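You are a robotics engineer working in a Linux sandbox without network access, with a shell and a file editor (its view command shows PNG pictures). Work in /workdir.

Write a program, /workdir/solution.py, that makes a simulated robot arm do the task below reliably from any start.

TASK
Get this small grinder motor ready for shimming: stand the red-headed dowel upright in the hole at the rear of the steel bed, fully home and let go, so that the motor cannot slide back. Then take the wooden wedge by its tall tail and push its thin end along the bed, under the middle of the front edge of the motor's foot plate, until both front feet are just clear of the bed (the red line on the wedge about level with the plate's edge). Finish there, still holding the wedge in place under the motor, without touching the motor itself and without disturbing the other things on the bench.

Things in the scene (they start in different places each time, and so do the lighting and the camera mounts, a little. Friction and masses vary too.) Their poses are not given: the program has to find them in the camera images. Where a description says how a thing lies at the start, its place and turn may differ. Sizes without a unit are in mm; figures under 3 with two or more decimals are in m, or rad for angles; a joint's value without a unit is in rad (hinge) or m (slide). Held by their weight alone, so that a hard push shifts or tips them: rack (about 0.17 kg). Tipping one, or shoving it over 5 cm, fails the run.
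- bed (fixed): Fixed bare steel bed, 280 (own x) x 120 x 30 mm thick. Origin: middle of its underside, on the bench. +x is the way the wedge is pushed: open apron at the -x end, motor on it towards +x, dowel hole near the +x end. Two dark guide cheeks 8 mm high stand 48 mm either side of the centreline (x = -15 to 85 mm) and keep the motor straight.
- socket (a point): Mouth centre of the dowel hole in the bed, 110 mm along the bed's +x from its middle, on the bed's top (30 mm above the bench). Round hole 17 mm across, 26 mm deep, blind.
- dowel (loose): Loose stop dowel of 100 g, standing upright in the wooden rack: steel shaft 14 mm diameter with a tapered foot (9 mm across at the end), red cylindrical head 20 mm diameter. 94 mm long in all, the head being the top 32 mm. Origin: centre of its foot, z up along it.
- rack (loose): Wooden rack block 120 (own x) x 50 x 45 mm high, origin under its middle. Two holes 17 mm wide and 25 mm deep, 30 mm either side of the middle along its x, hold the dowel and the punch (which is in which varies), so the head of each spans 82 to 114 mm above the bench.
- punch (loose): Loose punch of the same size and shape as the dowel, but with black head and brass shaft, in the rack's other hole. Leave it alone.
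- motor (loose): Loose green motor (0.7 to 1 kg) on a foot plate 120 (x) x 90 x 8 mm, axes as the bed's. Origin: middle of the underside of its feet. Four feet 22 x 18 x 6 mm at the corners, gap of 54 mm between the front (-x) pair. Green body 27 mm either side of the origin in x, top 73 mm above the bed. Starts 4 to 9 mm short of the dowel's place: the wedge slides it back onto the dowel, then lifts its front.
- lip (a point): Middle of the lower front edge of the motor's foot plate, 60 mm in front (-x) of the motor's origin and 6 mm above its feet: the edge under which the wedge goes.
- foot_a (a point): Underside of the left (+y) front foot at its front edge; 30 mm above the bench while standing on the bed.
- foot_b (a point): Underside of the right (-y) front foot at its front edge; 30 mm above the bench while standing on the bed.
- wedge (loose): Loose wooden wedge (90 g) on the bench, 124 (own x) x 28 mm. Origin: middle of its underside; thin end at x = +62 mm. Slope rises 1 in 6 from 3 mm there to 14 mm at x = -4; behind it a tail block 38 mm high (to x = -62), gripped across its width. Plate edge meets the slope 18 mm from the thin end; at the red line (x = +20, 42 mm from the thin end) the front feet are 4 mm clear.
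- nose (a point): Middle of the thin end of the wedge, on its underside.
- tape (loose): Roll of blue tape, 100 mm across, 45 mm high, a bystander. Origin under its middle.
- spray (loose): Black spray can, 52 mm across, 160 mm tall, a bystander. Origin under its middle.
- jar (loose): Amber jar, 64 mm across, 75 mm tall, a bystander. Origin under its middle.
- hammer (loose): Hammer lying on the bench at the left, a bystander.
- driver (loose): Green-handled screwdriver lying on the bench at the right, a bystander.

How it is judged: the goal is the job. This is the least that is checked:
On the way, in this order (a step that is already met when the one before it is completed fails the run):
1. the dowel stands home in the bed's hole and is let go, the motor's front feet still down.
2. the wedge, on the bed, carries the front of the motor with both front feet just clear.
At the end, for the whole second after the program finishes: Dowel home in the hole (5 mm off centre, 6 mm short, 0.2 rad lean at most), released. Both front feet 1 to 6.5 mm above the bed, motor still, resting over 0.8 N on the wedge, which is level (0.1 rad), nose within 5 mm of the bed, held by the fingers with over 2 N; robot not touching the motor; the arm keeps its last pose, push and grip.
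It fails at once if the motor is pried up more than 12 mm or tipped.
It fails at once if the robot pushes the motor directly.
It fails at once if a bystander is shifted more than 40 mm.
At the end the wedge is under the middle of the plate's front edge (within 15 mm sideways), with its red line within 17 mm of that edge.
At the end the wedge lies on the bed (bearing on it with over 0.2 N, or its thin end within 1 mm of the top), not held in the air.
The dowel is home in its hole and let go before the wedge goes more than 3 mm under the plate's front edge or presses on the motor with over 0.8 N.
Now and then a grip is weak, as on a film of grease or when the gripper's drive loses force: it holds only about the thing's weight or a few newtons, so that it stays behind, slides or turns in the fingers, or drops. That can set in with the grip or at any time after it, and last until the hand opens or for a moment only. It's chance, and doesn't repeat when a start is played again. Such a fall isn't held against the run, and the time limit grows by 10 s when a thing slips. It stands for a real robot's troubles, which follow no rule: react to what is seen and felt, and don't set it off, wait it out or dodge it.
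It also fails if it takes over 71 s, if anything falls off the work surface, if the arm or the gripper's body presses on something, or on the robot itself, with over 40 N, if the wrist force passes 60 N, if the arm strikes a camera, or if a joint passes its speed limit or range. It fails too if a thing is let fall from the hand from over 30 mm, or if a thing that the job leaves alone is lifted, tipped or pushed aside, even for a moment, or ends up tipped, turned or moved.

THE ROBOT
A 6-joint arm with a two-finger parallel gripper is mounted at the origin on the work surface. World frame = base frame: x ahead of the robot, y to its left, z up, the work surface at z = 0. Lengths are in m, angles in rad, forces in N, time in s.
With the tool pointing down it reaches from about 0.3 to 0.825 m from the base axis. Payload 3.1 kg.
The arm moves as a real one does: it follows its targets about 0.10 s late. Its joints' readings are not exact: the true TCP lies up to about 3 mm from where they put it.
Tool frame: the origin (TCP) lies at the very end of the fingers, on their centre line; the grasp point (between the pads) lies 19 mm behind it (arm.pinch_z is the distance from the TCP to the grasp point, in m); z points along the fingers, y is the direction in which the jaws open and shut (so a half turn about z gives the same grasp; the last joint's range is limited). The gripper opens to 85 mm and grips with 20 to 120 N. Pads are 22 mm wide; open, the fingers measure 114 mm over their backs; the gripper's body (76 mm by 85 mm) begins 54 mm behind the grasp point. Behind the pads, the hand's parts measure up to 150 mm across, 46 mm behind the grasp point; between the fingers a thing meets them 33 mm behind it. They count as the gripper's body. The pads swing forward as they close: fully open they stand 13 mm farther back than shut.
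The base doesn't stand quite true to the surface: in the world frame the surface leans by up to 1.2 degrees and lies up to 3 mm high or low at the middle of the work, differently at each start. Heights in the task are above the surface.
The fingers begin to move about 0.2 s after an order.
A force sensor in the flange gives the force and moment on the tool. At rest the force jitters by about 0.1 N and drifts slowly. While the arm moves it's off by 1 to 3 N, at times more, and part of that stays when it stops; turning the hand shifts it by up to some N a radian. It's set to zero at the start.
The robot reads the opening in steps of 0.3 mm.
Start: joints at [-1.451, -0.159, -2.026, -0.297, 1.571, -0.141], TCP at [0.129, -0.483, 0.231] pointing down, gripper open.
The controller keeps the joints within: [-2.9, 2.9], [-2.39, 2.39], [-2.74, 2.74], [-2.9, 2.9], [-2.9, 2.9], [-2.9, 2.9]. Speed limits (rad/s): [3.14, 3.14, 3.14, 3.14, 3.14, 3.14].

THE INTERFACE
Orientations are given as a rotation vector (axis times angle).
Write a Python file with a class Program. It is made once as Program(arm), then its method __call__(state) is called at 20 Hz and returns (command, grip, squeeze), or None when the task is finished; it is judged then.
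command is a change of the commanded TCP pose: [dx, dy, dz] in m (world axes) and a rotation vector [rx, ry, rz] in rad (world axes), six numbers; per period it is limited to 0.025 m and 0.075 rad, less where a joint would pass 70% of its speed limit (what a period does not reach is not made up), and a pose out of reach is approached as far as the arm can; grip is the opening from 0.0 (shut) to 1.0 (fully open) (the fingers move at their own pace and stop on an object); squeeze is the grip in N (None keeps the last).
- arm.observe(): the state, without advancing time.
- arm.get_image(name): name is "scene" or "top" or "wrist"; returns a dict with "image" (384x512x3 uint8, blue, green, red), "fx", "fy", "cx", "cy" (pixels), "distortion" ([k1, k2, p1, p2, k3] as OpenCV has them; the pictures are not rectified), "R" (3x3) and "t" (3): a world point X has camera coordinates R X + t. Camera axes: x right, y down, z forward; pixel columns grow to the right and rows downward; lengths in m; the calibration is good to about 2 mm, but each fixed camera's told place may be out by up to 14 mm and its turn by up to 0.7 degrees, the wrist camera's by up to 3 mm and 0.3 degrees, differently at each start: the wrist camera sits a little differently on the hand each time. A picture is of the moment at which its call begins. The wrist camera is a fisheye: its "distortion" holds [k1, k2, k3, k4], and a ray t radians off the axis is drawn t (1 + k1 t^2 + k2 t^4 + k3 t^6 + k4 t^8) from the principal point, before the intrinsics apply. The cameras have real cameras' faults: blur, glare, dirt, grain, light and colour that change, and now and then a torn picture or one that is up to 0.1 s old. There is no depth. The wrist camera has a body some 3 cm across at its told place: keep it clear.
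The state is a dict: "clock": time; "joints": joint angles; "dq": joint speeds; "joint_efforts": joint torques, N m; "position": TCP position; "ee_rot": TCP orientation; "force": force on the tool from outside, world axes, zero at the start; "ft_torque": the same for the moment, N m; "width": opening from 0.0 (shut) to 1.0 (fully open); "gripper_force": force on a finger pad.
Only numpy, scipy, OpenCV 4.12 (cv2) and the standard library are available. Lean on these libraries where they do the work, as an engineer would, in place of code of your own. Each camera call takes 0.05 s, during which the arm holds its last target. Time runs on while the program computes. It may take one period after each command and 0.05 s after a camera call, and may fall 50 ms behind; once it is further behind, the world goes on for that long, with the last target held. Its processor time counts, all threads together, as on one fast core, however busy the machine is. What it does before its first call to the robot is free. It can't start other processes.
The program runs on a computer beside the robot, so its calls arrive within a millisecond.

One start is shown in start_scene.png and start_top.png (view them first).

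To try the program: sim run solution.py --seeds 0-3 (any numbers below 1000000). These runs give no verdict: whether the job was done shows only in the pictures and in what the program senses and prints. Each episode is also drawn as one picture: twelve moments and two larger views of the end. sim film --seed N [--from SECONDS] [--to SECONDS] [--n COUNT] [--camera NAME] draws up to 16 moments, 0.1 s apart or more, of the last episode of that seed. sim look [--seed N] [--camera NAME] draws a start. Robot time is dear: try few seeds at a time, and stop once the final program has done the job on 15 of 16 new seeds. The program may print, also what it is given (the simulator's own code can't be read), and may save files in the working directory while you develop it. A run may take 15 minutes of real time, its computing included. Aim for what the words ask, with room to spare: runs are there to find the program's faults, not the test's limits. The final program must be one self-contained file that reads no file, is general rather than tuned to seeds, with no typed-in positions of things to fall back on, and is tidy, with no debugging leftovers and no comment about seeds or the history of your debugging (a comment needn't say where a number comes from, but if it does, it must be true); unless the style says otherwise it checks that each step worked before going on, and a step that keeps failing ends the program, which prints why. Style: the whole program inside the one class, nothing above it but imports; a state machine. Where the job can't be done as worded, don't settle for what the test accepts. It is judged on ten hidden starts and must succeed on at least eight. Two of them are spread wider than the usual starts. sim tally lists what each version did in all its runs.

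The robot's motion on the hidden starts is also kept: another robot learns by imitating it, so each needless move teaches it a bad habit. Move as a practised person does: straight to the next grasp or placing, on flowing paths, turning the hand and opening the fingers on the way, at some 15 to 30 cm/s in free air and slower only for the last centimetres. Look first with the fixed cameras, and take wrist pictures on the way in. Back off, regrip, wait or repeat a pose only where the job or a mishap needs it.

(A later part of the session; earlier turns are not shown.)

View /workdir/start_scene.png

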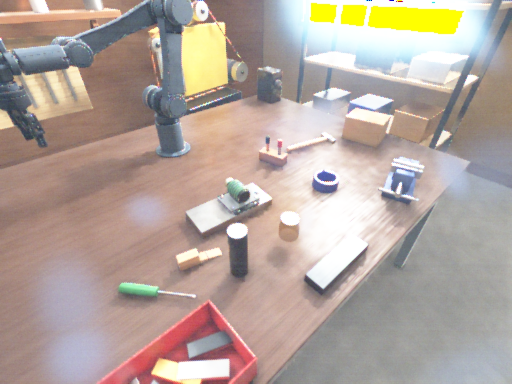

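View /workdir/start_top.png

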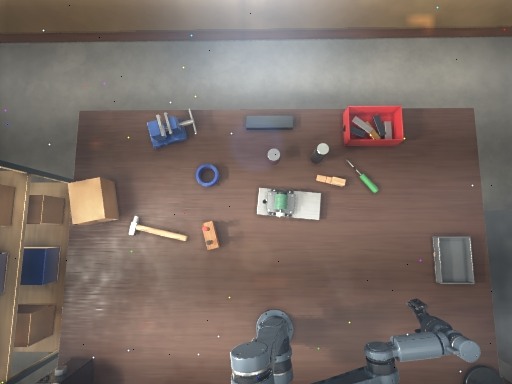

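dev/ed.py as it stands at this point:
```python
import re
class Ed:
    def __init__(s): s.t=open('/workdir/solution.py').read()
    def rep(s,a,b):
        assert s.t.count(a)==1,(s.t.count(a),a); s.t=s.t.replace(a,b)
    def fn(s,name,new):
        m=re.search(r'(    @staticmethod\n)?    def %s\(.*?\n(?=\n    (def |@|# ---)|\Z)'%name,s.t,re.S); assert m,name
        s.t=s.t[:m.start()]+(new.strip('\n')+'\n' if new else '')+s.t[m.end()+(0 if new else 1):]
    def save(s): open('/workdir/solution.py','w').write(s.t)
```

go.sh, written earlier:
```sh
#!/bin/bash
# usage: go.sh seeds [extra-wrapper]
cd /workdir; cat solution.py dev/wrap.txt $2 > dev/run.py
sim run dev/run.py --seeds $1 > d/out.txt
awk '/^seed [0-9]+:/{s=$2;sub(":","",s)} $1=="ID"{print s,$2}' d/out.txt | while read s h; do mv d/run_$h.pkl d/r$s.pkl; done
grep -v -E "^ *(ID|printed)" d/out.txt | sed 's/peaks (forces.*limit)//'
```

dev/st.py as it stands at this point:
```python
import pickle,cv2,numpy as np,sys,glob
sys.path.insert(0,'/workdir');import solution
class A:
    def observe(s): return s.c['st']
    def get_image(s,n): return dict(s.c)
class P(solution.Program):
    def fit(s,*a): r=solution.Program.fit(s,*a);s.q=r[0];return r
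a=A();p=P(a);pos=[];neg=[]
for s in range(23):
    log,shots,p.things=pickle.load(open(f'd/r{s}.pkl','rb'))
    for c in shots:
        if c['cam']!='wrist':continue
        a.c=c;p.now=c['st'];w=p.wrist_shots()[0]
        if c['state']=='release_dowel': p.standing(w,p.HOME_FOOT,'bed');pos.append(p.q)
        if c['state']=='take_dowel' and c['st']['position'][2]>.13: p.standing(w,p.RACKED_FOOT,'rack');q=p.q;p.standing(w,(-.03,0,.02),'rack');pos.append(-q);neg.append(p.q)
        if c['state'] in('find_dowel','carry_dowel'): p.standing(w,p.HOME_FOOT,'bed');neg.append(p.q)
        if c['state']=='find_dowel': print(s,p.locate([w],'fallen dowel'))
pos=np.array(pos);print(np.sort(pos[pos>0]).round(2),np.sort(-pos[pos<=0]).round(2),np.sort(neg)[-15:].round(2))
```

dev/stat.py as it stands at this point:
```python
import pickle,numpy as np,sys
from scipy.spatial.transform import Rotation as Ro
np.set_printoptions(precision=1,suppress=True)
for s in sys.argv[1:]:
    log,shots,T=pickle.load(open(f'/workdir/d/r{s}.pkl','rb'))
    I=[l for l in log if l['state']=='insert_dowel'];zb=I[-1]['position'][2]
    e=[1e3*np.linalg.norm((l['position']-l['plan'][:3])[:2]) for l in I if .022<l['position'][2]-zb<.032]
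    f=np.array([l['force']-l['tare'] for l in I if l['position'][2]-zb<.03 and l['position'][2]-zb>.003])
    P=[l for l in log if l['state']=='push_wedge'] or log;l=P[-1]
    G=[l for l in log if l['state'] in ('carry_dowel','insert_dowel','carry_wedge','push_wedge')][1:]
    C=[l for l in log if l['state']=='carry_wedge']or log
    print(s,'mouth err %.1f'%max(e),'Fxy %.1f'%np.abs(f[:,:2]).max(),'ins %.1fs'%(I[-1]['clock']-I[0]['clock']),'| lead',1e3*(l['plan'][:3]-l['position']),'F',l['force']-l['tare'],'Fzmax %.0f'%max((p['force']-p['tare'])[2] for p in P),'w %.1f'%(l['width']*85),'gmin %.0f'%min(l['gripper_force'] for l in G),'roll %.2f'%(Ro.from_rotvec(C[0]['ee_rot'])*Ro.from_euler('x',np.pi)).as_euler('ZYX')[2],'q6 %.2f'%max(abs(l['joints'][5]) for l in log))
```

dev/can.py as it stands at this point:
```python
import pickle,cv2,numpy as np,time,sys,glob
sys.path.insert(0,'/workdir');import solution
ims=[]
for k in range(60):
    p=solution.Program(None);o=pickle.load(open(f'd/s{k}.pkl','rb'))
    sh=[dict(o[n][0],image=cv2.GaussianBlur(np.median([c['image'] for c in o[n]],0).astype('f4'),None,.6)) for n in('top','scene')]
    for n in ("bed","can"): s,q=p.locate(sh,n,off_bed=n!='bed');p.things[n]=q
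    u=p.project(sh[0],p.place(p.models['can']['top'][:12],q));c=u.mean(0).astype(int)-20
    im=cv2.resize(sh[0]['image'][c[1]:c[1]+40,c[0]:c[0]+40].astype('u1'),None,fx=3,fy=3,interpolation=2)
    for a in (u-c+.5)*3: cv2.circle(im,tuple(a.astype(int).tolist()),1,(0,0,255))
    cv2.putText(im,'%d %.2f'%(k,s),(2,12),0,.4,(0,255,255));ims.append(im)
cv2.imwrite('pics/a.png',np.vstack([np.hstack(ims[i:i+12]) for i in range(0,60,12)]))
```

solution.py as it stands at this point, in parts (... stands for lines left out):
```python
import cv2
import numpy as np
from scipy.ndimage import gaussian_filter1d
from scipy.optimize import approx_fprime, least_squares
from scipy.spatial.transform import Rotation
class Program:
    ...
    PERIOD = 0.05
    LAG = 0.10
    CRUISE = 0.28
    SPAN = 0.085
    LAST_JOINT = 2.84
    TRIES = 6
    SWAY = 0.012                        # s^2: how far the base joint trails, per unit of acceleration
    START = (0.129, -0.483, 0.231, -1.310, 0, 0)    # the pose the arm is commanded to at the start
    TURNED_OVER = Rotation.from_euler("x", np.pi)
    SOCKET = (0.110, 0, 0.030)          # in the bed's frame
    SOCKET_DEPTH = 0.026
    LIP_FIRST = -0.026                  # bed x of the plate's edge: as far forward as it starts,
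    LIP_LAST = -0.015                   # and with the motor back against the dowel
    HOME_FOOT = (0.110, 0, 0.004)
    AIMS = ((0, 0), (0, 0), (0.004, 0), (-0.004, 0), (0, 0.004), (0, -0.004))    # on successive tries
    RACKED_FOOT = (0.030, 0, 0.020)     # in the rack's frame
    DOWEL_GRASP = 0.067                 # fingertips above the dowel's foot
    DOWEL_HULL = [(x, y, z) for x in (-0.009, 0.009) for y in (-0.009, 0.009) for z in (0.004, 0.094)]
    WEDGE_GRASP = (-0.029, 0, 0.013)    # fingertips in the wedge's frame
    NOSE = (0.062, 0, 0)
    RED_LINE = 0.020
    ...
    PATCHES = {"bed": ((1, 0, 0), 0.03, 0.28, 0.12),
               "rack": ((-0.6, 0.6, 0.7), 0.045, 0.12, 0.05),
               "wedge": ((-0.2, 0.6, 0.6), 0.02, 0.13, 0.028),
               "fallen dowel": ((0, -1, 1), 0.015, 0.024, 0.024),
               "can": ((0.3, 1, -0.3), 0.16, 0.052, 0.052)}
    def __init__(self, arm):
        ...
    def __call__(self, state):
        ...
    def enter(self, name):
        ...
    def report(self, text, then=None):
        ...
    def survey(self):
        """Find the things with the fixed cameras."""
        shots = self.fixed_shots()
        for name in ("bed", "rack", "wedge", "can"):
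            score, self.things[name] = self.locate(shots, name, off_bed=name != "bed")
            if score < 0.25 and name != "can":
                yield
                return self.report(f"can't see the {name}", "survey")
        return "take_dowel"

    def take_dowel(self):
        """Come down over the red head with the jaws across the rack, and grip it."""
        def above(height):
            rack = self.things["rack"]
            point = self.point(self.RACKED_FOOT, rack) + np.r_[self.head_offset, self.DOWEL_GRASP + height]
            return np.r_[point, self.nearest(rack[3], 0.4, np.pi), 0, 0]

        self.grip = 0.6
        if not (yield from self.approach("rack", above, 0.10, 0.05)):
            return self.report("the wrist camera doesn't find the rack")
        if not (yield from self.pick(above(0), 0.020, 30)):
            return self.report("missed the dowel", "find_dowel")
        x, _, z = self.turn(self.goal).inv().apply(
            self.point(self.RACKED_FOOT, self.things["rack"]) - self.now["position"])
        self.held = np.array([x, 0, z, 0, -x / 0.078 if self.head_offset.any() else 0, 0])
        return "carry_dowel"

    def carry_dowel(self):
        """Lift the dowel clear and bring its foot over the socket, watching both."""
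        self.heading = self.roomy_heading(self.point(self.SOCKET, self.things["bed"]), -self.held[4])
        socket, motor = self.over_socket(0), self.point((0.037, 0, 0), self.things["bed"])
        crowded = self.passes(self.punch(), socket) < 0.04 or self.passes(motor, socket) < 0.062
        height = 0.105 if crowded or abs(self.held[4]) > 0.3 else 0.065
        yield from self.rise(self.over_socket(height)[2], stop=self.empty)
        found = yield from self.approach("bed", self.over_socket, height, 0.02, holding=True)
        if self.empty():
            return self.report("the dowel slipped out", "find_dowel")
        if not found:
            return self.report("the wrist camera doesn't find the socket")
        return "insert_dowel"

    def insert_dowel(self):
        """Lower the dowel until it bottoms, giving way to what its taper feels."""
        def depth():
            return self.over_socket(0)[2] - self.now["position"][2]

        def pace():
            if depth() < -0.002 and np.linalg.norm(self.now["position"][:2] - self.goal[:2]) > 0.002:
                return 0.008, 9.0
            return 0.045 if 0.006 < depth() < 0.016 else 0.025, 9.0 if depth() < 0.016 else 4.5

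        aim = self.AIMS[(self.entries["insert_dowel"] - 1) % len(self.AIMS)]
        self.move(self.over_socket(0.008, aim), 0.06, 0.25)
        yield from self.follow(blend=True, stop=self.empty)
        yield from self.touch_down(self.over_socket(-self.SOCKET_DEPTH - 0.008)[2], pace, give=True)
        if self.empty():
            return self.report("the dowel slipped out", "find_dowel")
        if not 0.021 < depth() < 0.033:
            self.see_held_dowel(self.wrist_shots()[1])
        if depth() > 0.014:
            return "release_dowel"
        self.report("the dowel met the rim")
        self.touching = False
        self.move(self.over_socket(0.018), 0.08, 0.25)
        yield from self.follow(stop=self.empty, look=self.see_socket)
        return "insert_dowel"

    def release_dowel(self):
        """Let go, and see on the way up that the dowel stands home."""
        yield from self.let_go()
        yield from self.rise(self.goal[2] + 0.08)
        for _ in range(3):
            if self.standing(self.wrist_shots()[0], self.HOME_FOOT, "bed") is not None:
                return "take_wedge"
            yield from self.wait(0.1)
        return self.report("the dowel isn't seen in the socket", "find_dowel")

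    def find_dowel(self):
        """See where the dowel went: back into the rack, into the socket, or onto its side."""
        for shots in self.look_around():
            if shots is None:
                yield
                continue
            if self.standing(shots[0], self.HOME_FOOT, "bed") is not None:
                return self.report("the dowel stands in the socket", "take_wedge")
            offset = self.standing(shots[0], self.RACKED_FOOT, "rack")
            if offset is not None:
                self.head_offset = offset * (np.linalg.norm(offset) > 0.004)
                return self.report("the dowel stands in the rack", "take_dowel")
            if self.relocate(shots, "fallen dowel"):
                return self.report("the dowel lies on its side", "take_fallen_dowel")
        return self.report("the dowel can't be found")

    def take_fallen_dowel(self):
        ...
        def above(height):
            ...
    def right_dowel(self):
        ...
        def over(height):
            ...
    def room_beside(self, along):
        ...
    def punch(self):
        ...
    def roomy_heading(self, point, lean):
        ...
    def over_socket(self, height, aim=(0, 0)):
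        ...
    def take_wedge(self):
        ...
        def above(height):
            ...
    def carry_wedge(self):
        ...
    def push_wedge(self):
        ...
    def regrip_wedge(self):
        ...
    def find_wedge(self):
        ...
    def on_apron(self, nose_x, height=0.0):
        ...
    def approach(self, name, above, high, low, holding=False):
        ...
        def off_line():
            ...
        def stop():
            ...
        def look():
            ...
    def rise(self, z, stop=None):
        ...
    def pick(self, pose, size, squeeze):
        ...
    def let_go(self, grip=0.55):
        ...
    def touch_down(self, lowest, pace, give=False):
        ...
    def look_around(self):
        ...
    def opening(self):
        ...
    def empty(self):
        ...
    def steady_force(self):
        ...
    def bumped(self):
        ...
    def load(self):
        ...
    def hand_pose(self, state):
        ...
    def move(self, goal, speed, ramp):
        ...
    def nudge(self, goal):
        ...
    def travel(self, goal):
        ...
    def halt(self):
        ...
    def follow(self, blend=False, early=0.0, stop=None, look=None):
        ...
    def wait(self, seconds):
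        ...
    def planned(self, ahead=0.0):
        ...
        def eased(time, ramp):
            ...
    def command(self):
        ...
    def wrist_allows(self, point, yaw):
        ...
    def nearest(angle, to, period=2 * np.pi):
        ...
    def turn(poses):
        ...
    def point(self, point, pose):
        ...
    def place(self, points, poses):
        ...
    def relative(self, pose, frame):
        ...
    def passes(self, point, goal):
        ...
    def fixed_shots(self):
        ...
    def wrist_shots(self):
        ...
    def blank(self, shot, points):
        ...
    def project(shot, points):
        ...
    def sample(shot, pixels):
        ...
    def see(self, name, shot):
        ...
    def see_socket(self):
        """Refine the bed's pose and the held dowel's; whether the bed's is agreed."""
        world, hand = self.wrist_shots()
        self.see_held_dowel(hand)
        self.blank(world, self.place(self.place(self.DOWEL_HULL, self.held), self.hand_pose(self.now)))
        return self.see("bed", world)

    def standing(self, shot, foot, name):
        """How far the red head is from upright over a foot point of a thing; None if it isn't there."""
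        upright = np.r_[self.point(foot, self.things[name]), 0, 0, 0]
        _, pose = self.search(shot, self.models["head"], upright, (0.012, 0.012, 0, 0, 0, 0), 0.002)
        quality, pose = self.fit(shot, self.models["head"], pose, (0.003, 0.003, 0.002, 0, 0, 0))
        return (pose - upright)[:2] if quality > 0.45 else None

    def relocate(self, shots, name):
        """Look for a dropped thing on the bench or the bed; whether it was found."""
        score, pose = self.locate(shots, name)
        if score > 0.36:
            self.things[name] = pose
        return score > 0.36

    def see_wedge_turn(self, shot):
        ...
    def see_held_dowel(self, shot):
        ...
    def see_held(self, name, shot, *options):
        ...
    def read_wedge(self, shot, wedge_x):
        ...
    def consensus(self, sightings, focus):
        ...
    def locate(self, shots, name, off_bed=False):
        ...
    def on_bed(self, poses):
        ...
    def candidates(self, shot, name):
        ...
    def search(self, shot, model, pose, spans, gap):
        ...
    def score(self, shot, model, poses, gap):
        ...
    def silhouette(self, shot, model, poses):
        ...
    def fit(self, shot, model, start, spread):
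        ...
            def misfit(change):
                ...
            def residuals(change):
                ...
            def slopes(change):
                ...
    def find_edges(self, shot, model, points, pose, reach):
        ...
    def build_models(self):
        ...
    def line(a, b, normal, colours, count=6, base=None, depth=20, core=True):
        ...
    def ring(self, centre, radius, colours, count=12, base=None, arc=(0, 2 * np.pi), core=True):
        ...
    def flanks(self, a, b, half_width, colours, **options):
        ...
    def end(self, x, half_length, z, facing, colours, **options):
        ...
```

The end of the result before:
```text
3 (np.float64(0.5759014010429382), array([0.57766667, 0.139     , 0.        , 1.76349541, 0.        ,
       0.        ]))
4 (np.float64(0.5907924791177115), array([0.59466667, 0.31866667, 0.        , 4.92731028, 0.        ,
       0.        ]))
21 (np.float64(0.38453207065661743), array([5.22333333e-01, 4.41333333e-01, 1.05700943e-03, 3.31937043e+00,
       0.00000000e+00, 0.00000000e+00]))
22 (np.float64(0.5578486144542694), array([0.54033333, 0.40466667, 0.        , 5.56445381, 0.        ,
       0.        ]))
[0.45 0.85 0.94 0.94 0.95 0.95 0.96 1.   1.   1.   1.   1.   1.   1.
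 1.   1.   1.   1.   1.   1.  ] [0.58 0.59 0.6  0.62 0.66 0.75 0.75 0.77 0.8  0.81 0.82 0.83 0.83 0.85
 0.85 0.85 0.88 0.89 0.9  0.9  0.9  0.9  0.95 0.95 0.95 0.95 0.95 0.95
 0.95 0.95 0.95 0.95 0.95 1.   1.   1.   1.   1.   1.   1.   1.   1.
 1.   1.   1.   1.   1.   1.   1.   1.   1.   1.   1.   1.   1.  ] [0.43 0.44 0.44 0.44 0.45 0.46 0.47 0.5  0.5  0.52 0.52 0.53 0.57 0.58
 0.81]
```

```bash
cd /workdir; python3 - <<'E'
import sys;sys.path.insert(0,'dev')
from ed import Ed
e=Ed()
e.rep('''        return (pose - upright)[:2] if quality > 0.45 else None''','''        return (pose - upright)[:2] if quality > 0.35 and self.redder(shot, pose) > 0.06 else None

    def redder(self, shot, pose):
        """How much redder a picture is on a dowel's head than around it."""
        rim = np.array([(np.cos(angle), np.sin(angle), 0) for angle in np.arange(0, 6.28, 0.3)])
        points = np.stack([radius * rim + (0, 0, 0.078) for radius in (0.007, 0.019)])
        blue, green, red = np.moveaxis(self.sample(shot, self.project(shot, self.place(points, pose))), -1, 0)
        inside, outside = np.ma.median(np.ma.masked_invalid((red - 2 * green + blue) / (red + 30)), axis=1).filled(0)
        return inside - outside''')
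e.save()
s=open('dev/st.py').read()
s=s.replace("s.q=r[0]","s.q=s.redder(a[0],r[1]) if r[0]>.35 else 0.").replace("print(s,p.locate([w],'fallen dowel'))","print(s,p.locate([w],'fallen dowel')[0],p.redder(w,np.r_[p.place([[0,0,-.068]],p.locate([w],'fallen dowel')[1])[0],0,0,0]))\n        if c['state']=='take_wedge' and c['st']['position'][2]>.135: r=p.locate([w],'fallen dowel');fn.append((r[0],p.redder(w,r[1]-(0,0,.068,0,0,0))))").replace("pos=[];","fn=[];pos=[];")
open('dev/st.py','w').write(s+"print(np.array(sorted(fn)[-12:]).round(2).T)")
E
OMP_NUM_THREADS=1 python3 dev/st.py
```

```text
3 0.5759014010429382 0.32751226
4 0.5907924791177115 0.46863833
21 0.38453207065661743 0.55246675
22 0.5578486144542694 0.42782462
[0.01 0.3  0.37 0.38 0.38 0.41 0.43 0.48 0.5  0.54 0.58 0.59 0.59 0.6
 0.61 0.64 0.65 0.69 0.69 0.69] [0.17 0.22 0.22 0.23 0.24 0.26 0.27 0.28 0.29 0.3  0.31 0.33 0.33 0.33
 0.33 0.34 0.37 0.39 0.4  0.41 0.42 0.42 0.42 0.42 0.43 0.44 0.44 0.45
 0.45 0.46 0.47 0.47 0.47 0.48 0.48 0.48 0.48 0.48 0.48 0.5  0.5  0.52
 0.52 0.52 0.53 0.55 0.55 0.55 0.55 0.56 0.57 0.58 0.61 0.62 0.65] [0.19 0.19 0.26 0.26 0.26 0.28 0.32 0.33 0.34 0.34 0.36 0.4  0.54 0.55
 0.56]
[[ 0.36  0.36  0.37  0.37  0.37  0.38  0.38  0.39  0.39  0.39  0.42  0.44]
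 [ 0.28 -0.16  0.    0.21  0.32  0.16 -0.01 -0.01  0.12 -0.04  0.34 -0.12]]
```

```bash
cd /workdir; cat > dev/st2.py <<'E'
import pickle,cv2,numpy as np,sys,glob
sys.path.insert(0,'/workdir');import solution
class A:
    def observe(s): return s.c['st']
    def get_image(s,n): return dict(s.c)
class P(solution.Program):
    def fit(s,*a): r=solution.Program.fit(s,*a);s.q=(r[0],s.redder(a[0],r[1]));s.u=s.project(a[0],s.place(s.silhouette(a[0],a[1],r[1]),r[1]));return r
a=A();p=P(a);ims=[]
def add(t):
    c=np.clip(p.u.mean(0).astype(int)-50,0,(412,284));im=cv2.resize(a.c['image'][c[1]:c[1]+100,c[0]:c[0]+100],None,fx=2,fy=2)
    for u in (p.u-c)*2: cv2.circle(im,tuple(u.astype(int).tolist()),1,(0,255,0))
    cv2.putText(im,'%s %.2f %.2f'%(t,*p.q),(2,12),0,.45,(255,255,0));ims.append(im)
for s in range(23):
    log,shots,p.things=pickle.load(open(f'd/r{s}.pkl','rb'))
    for c in shots:
        if c['cam']!='wrist':continue
        a.c=c;p.now=c['st'];w=p.wrist_shots()[0]
        if c['state']=='release_dowel' and p.standing(w,p.HOME_FOOT,'bed') is None: add('%d pos'%s)
        if c['state']=='take_dowel' and c['st']['position'][2]>.13 and p.standing(w,(-.03,0,.02),'rack') is not None: add('%d punch'%s)
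        if c['state'] in('find_dowel','carry_dowel') and p.standing(w,p.HOME_FOOT,'bed') is not None: add('%d bed'%s)
ims+=[ims[0]*0]*(-len(ims)%8);cv2.imwrite('pics/a.png',np.vstack([np.hstack(ims[i:i+8]) for i in range(0,len(ims),8)]))
E
OMP_NUM_THREADS=1 python3 dev/st2.py
```

View /workdir/pics/a.png

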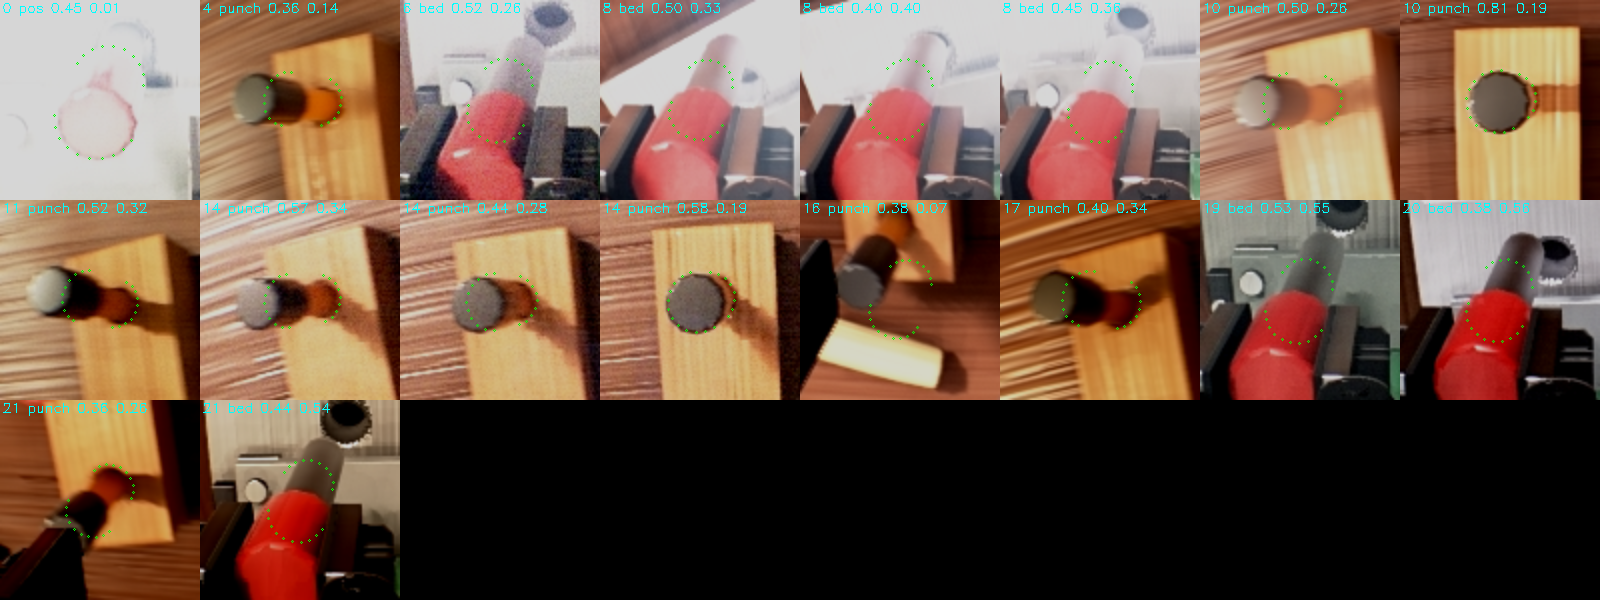

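```bash
cd /workdir; python3 - <<'E'
import sys;sys.path.insert(0,'dev')
from ed import Ed
e=Ed()
e.rep('def standing(self, shot, foot, name):','def standing(self, shot, foot, name, expected=False):')
e.rep('''        return (pose - upright)[:2] if quality > 0.35 and self.redder(shot, pose) > 0.06 else None''','''        there = quality > 0.35 if expected else quality > 0.5 and self.redder(shot, pose) > 0.1
        return (pose - upright)[:2] if there else None''')
e.rep('self.HOME_FOOT, "bed") is not None:\n                return "take_wedge"','self.HOME_FOOT, "bed", expected=True) is not None:\n                return "take_wedge"')
e.rep('''        if score > 0.36:
            self.things[name] = pose
        return score > 0.36''','''        found = score > (0.46 if len(shots) == 1 else 0.38)
        if found:
            self.things[name] = pose
        return found''')
e.save()
s=open('dev/wrap.txt').read()
s=s.replace("def standing(s,shot,foot,name):","def standing(s,shot,foot,name,**k):").replace("Base.standing(s,shot,foot,name);s.trace.append('[%s %.2f]'%(name,s.lastscore))","Base.standing(s,shot,foot,name,**k);s.trace.append('[%s %.2f]'%(name,s.shots[-1]['notes'][-1][2]))")
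open('dev/wrap.txt','w').write(s)
E
dev/go.sh 3-5 dev/i2.txt;  dev/go.sh 22 dev/i1.txt
```

```text
seed 3: ran (31.03 s, 0.23 s of it while the program computed)
  : {'wrist_N': 20.37, 'joint_speed': 0.48}
    7.6 s, carry_dowel: the dowel slipped out
    locate fallen dowel 1 0.56 [0.579 0.131 0.    1.786 0.    0.   ]
    8.4 s, find_dowel: the dowel lies on its side
    11.2 s, take_fallen_dowel: missed the dowel
    locate fallen dowel 1 0.56 [0.579 0.136 0.    1.749 0.    0.   ]
    12.3 s, find_dowel: the dowel lies on its side
    14.9 s, take_fallen_dowel: missed the dowel
    locate fallen dowel 1 0.56 [0.579 0.137 0.    1.749 0.    0.   ]
    16.0 s, find_dowel: the dowel lies on its side
    18.6 s, take_fallen_dowel: missed the dowel
    locate fallen dowel 1 0.56 [0.579 0.137 0.    1.763 0.    0.   ]
    19.7 s, find_dowel: the dowel lies on its side
    22.3 s, take_fallen_dowel: missed the dowel
    locate fallen dowel 1 0.56 [0.579 0.136 0.    1.749 0.    0.   ]
    23.4 s, find_dowel: the dowel lies on its side
    26.0 s, take_fallen_dowel: missed the dowel
    locate fallen dowel 1 0.57 [0.579 0.137 0.    1.763 0.    0.   ]
    27.1 s, find_dowel: the dowel lies on its side
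    29.7 s, take_fallen_dowel: missed the dowel
    29.7 s, take_fallen_dowel: giving up: find_dowel was tried 6 times
    take_dowel@0.0 carry_dowel@5.8 find_dowel@7.6 [bed 0.20] [rack 0.00] take_fallen_dowel@8.4 (True 10.2) find_dowel@11.2 [bed 0.01] [rack 0.00] take_fallen_dowel@12.3 (True 8.9) find_dowel@14.9 [bed 0.01] [rack 0.00] take_fallen_dowel@16.0 (True 8.7) find_dowel@18.6 [bed 0.02] [rack 0.00] take_fallen_dowel@19.7 (True 9.1) find_dowel@22.3 [bed 0.02] [rack 0.00] take_fallen_dowel@23.4 (True 8.7) find_dowel@26.0 [bed 0.01] [rack 0.00] take_fallen_dowel@27.1 (True 9.0) find_dowel@29.7
     [-10.8  -1.6  13.6]
seed 4: ran (12.19 s, 0.14 s of it while the program computed)
  : {'wrist_N': 2.88, 'joint_speed': 0.45}
    7.4 s, carry_dowel: the dowel slipped out
    locate fallen dowel 1 0.55 [0.614 0.26  0.    2.882 0.    0.   ]
    8.2 s, find_dowel: the dowel lies on its side
    10.9 s, take_fallen_dowel: the dowel lies where the fingers can't get at it
    take_dowel@0.0 carry_dowel@5.6 find_dowel@7.4 [bed 0.01] [rack 0.34] take_fallen_dowel@8.2 None@10.9
     [2.2 5.8 0.8]
seed 5: ran (52.61 s, 0.21 s of it while the program computed)
  : {'wrist_N': 14.23, 'joint_speed': 0.5}
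    7.5 s, carry_dowel: the dowel slipped out
    locate fallen dowel 1 0.54 [0.659 0.277 0.    3.386 0.    0.   ]
    8.3 s, find_dowel: the dowel lies on its side
    12.4 s, take_fallen_dowel: missed the dowel
    locate fallen dowel 1 0.56 [0.657 0.278 0.    3.319 0.    0.   ]
    13.4 s, find_dowel: the dowel lies on its side
    15.8 s, take_fallen_dowel: missed the dowel
    locate fallen dowel 1 0.56 [0.657 0.278 0.    3.319 0.    0.   ]
    16.8 s, find_dowel: the dowel lies on its side
    19.2 s, take_fallen_dowel: missed the dowel
    locate fallen dowel 1 0.57 [0.665 0.28  0.    3.342 0.    0.   ]
    20.2 s, find_dowel: the dowel lies on its side
    22.6 s, take_fallen_dowel: missed the dowel
    locate fallen dowel 1 0.55 [0.66  0.28  0.    3.364 0.    0.   ]
    23.6 s, find_dowel: the dowel lies on its side
    42.9 s, carry_wedge: the wedge slipped out
    locate wedge 1 0.64 [ 0.486 -0.275 -0.004  1.604  0.     0.   ]
    43.7 s, find_wedge: found the wedge
    51.3 s, push_wedge: done: dowel home, wedge held at its red line
    take_dowel@0.0 carry_dowel@5.7 find_dowel@7.5 [bed 0.09] [rack 0.00] take_fallen_dowel@8.3 (True 13.9) find_dowel@12.4 [bed 0.05] [rack 0.00] take_fallen_dowel@13.4 (True 14.4) find_dowel@15.8 [bed 0.04] [rack 0.00] take_fallen_dowel@16.8 (True 14.4) find_dowel@19.2 [bed 0.04] [rack 0.00] take_fallen_dowel@20.2 (True 15.7) find_dowel@22.6 [bed 0.04] [rack 0.00] take_fallen_dowel@23.6 (True 14.5) right_dowel@26.5 (True 4.6) carry_dowel@32.7 insert_dowel@36.1 (True 8.2) release_dowel@37.8 [bed 1.00] take_wedge@38.6 carry_wedge@42.3 (False 12.2) find_wedge@42.9 take_wedge@43.7 carry_wedge@45.6 (True 9.4) push_wedge@49.1 None@51.3
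    20/- 20/- 20/- 20/51 20/40 20/37 20/27 15/18 [-0.9 -3.2  1.4]
seed 3 drawn, picture: /workdir/pics/film_102_3.png
seed 4 drawn, picture: /workdir/pics/film_102_4.png
seed 5 drawn, picture: /workdir/pics/film_102_5.png
3 run
seed 22: ran (30.37 s, 0.22 s of it while the program computed)
  : {'wrist_N': 12.17, 'joint_speed': 0.45}
    6.8 s, carry_dowel: the dowel slipped out
    7.6 s, find_dowel: the dowel stands in the rack
    19.6 s, carry_wedge: the wedge slipped out
    locate wedge 1 0.64 [ 0.59  -0.247 -0.002  1.987  0.     0.   ]
    20.4 s, find_wedge: found the wedge
    26.7 s, push_wedge: the wedge slides in the fingers
    29.1 s, push_wedge: done: dowel home, wedge held at its red line
    take_dowel@0.0 carry_dowel@6.1 find_dowel@6.8 [bed 0.14] [rack 1.00] take_dowel@7.6 carry_dowel@9.7 insert_dowel@12.6 (True 6.8) release_dowel@14.2 [bed 1.00] take_wedge@15.0 carry_wedge@18.8 (False 47.9) find_wedge@19.6 take_wedge@20.4 carry_wedge@22.3 (True 3.8) push_wedge@25.3 regrip_wedge@26.7 push_wedge@28.1 None@29.1
    18/- 20/- 20/- 20/41 20/37 8/- 20/40 21/34 20/24 20/21 [-0.  -3.4  6.1]
seed 22 drawn, picture: /workdir/pics/film_103_22.png
1 run
```

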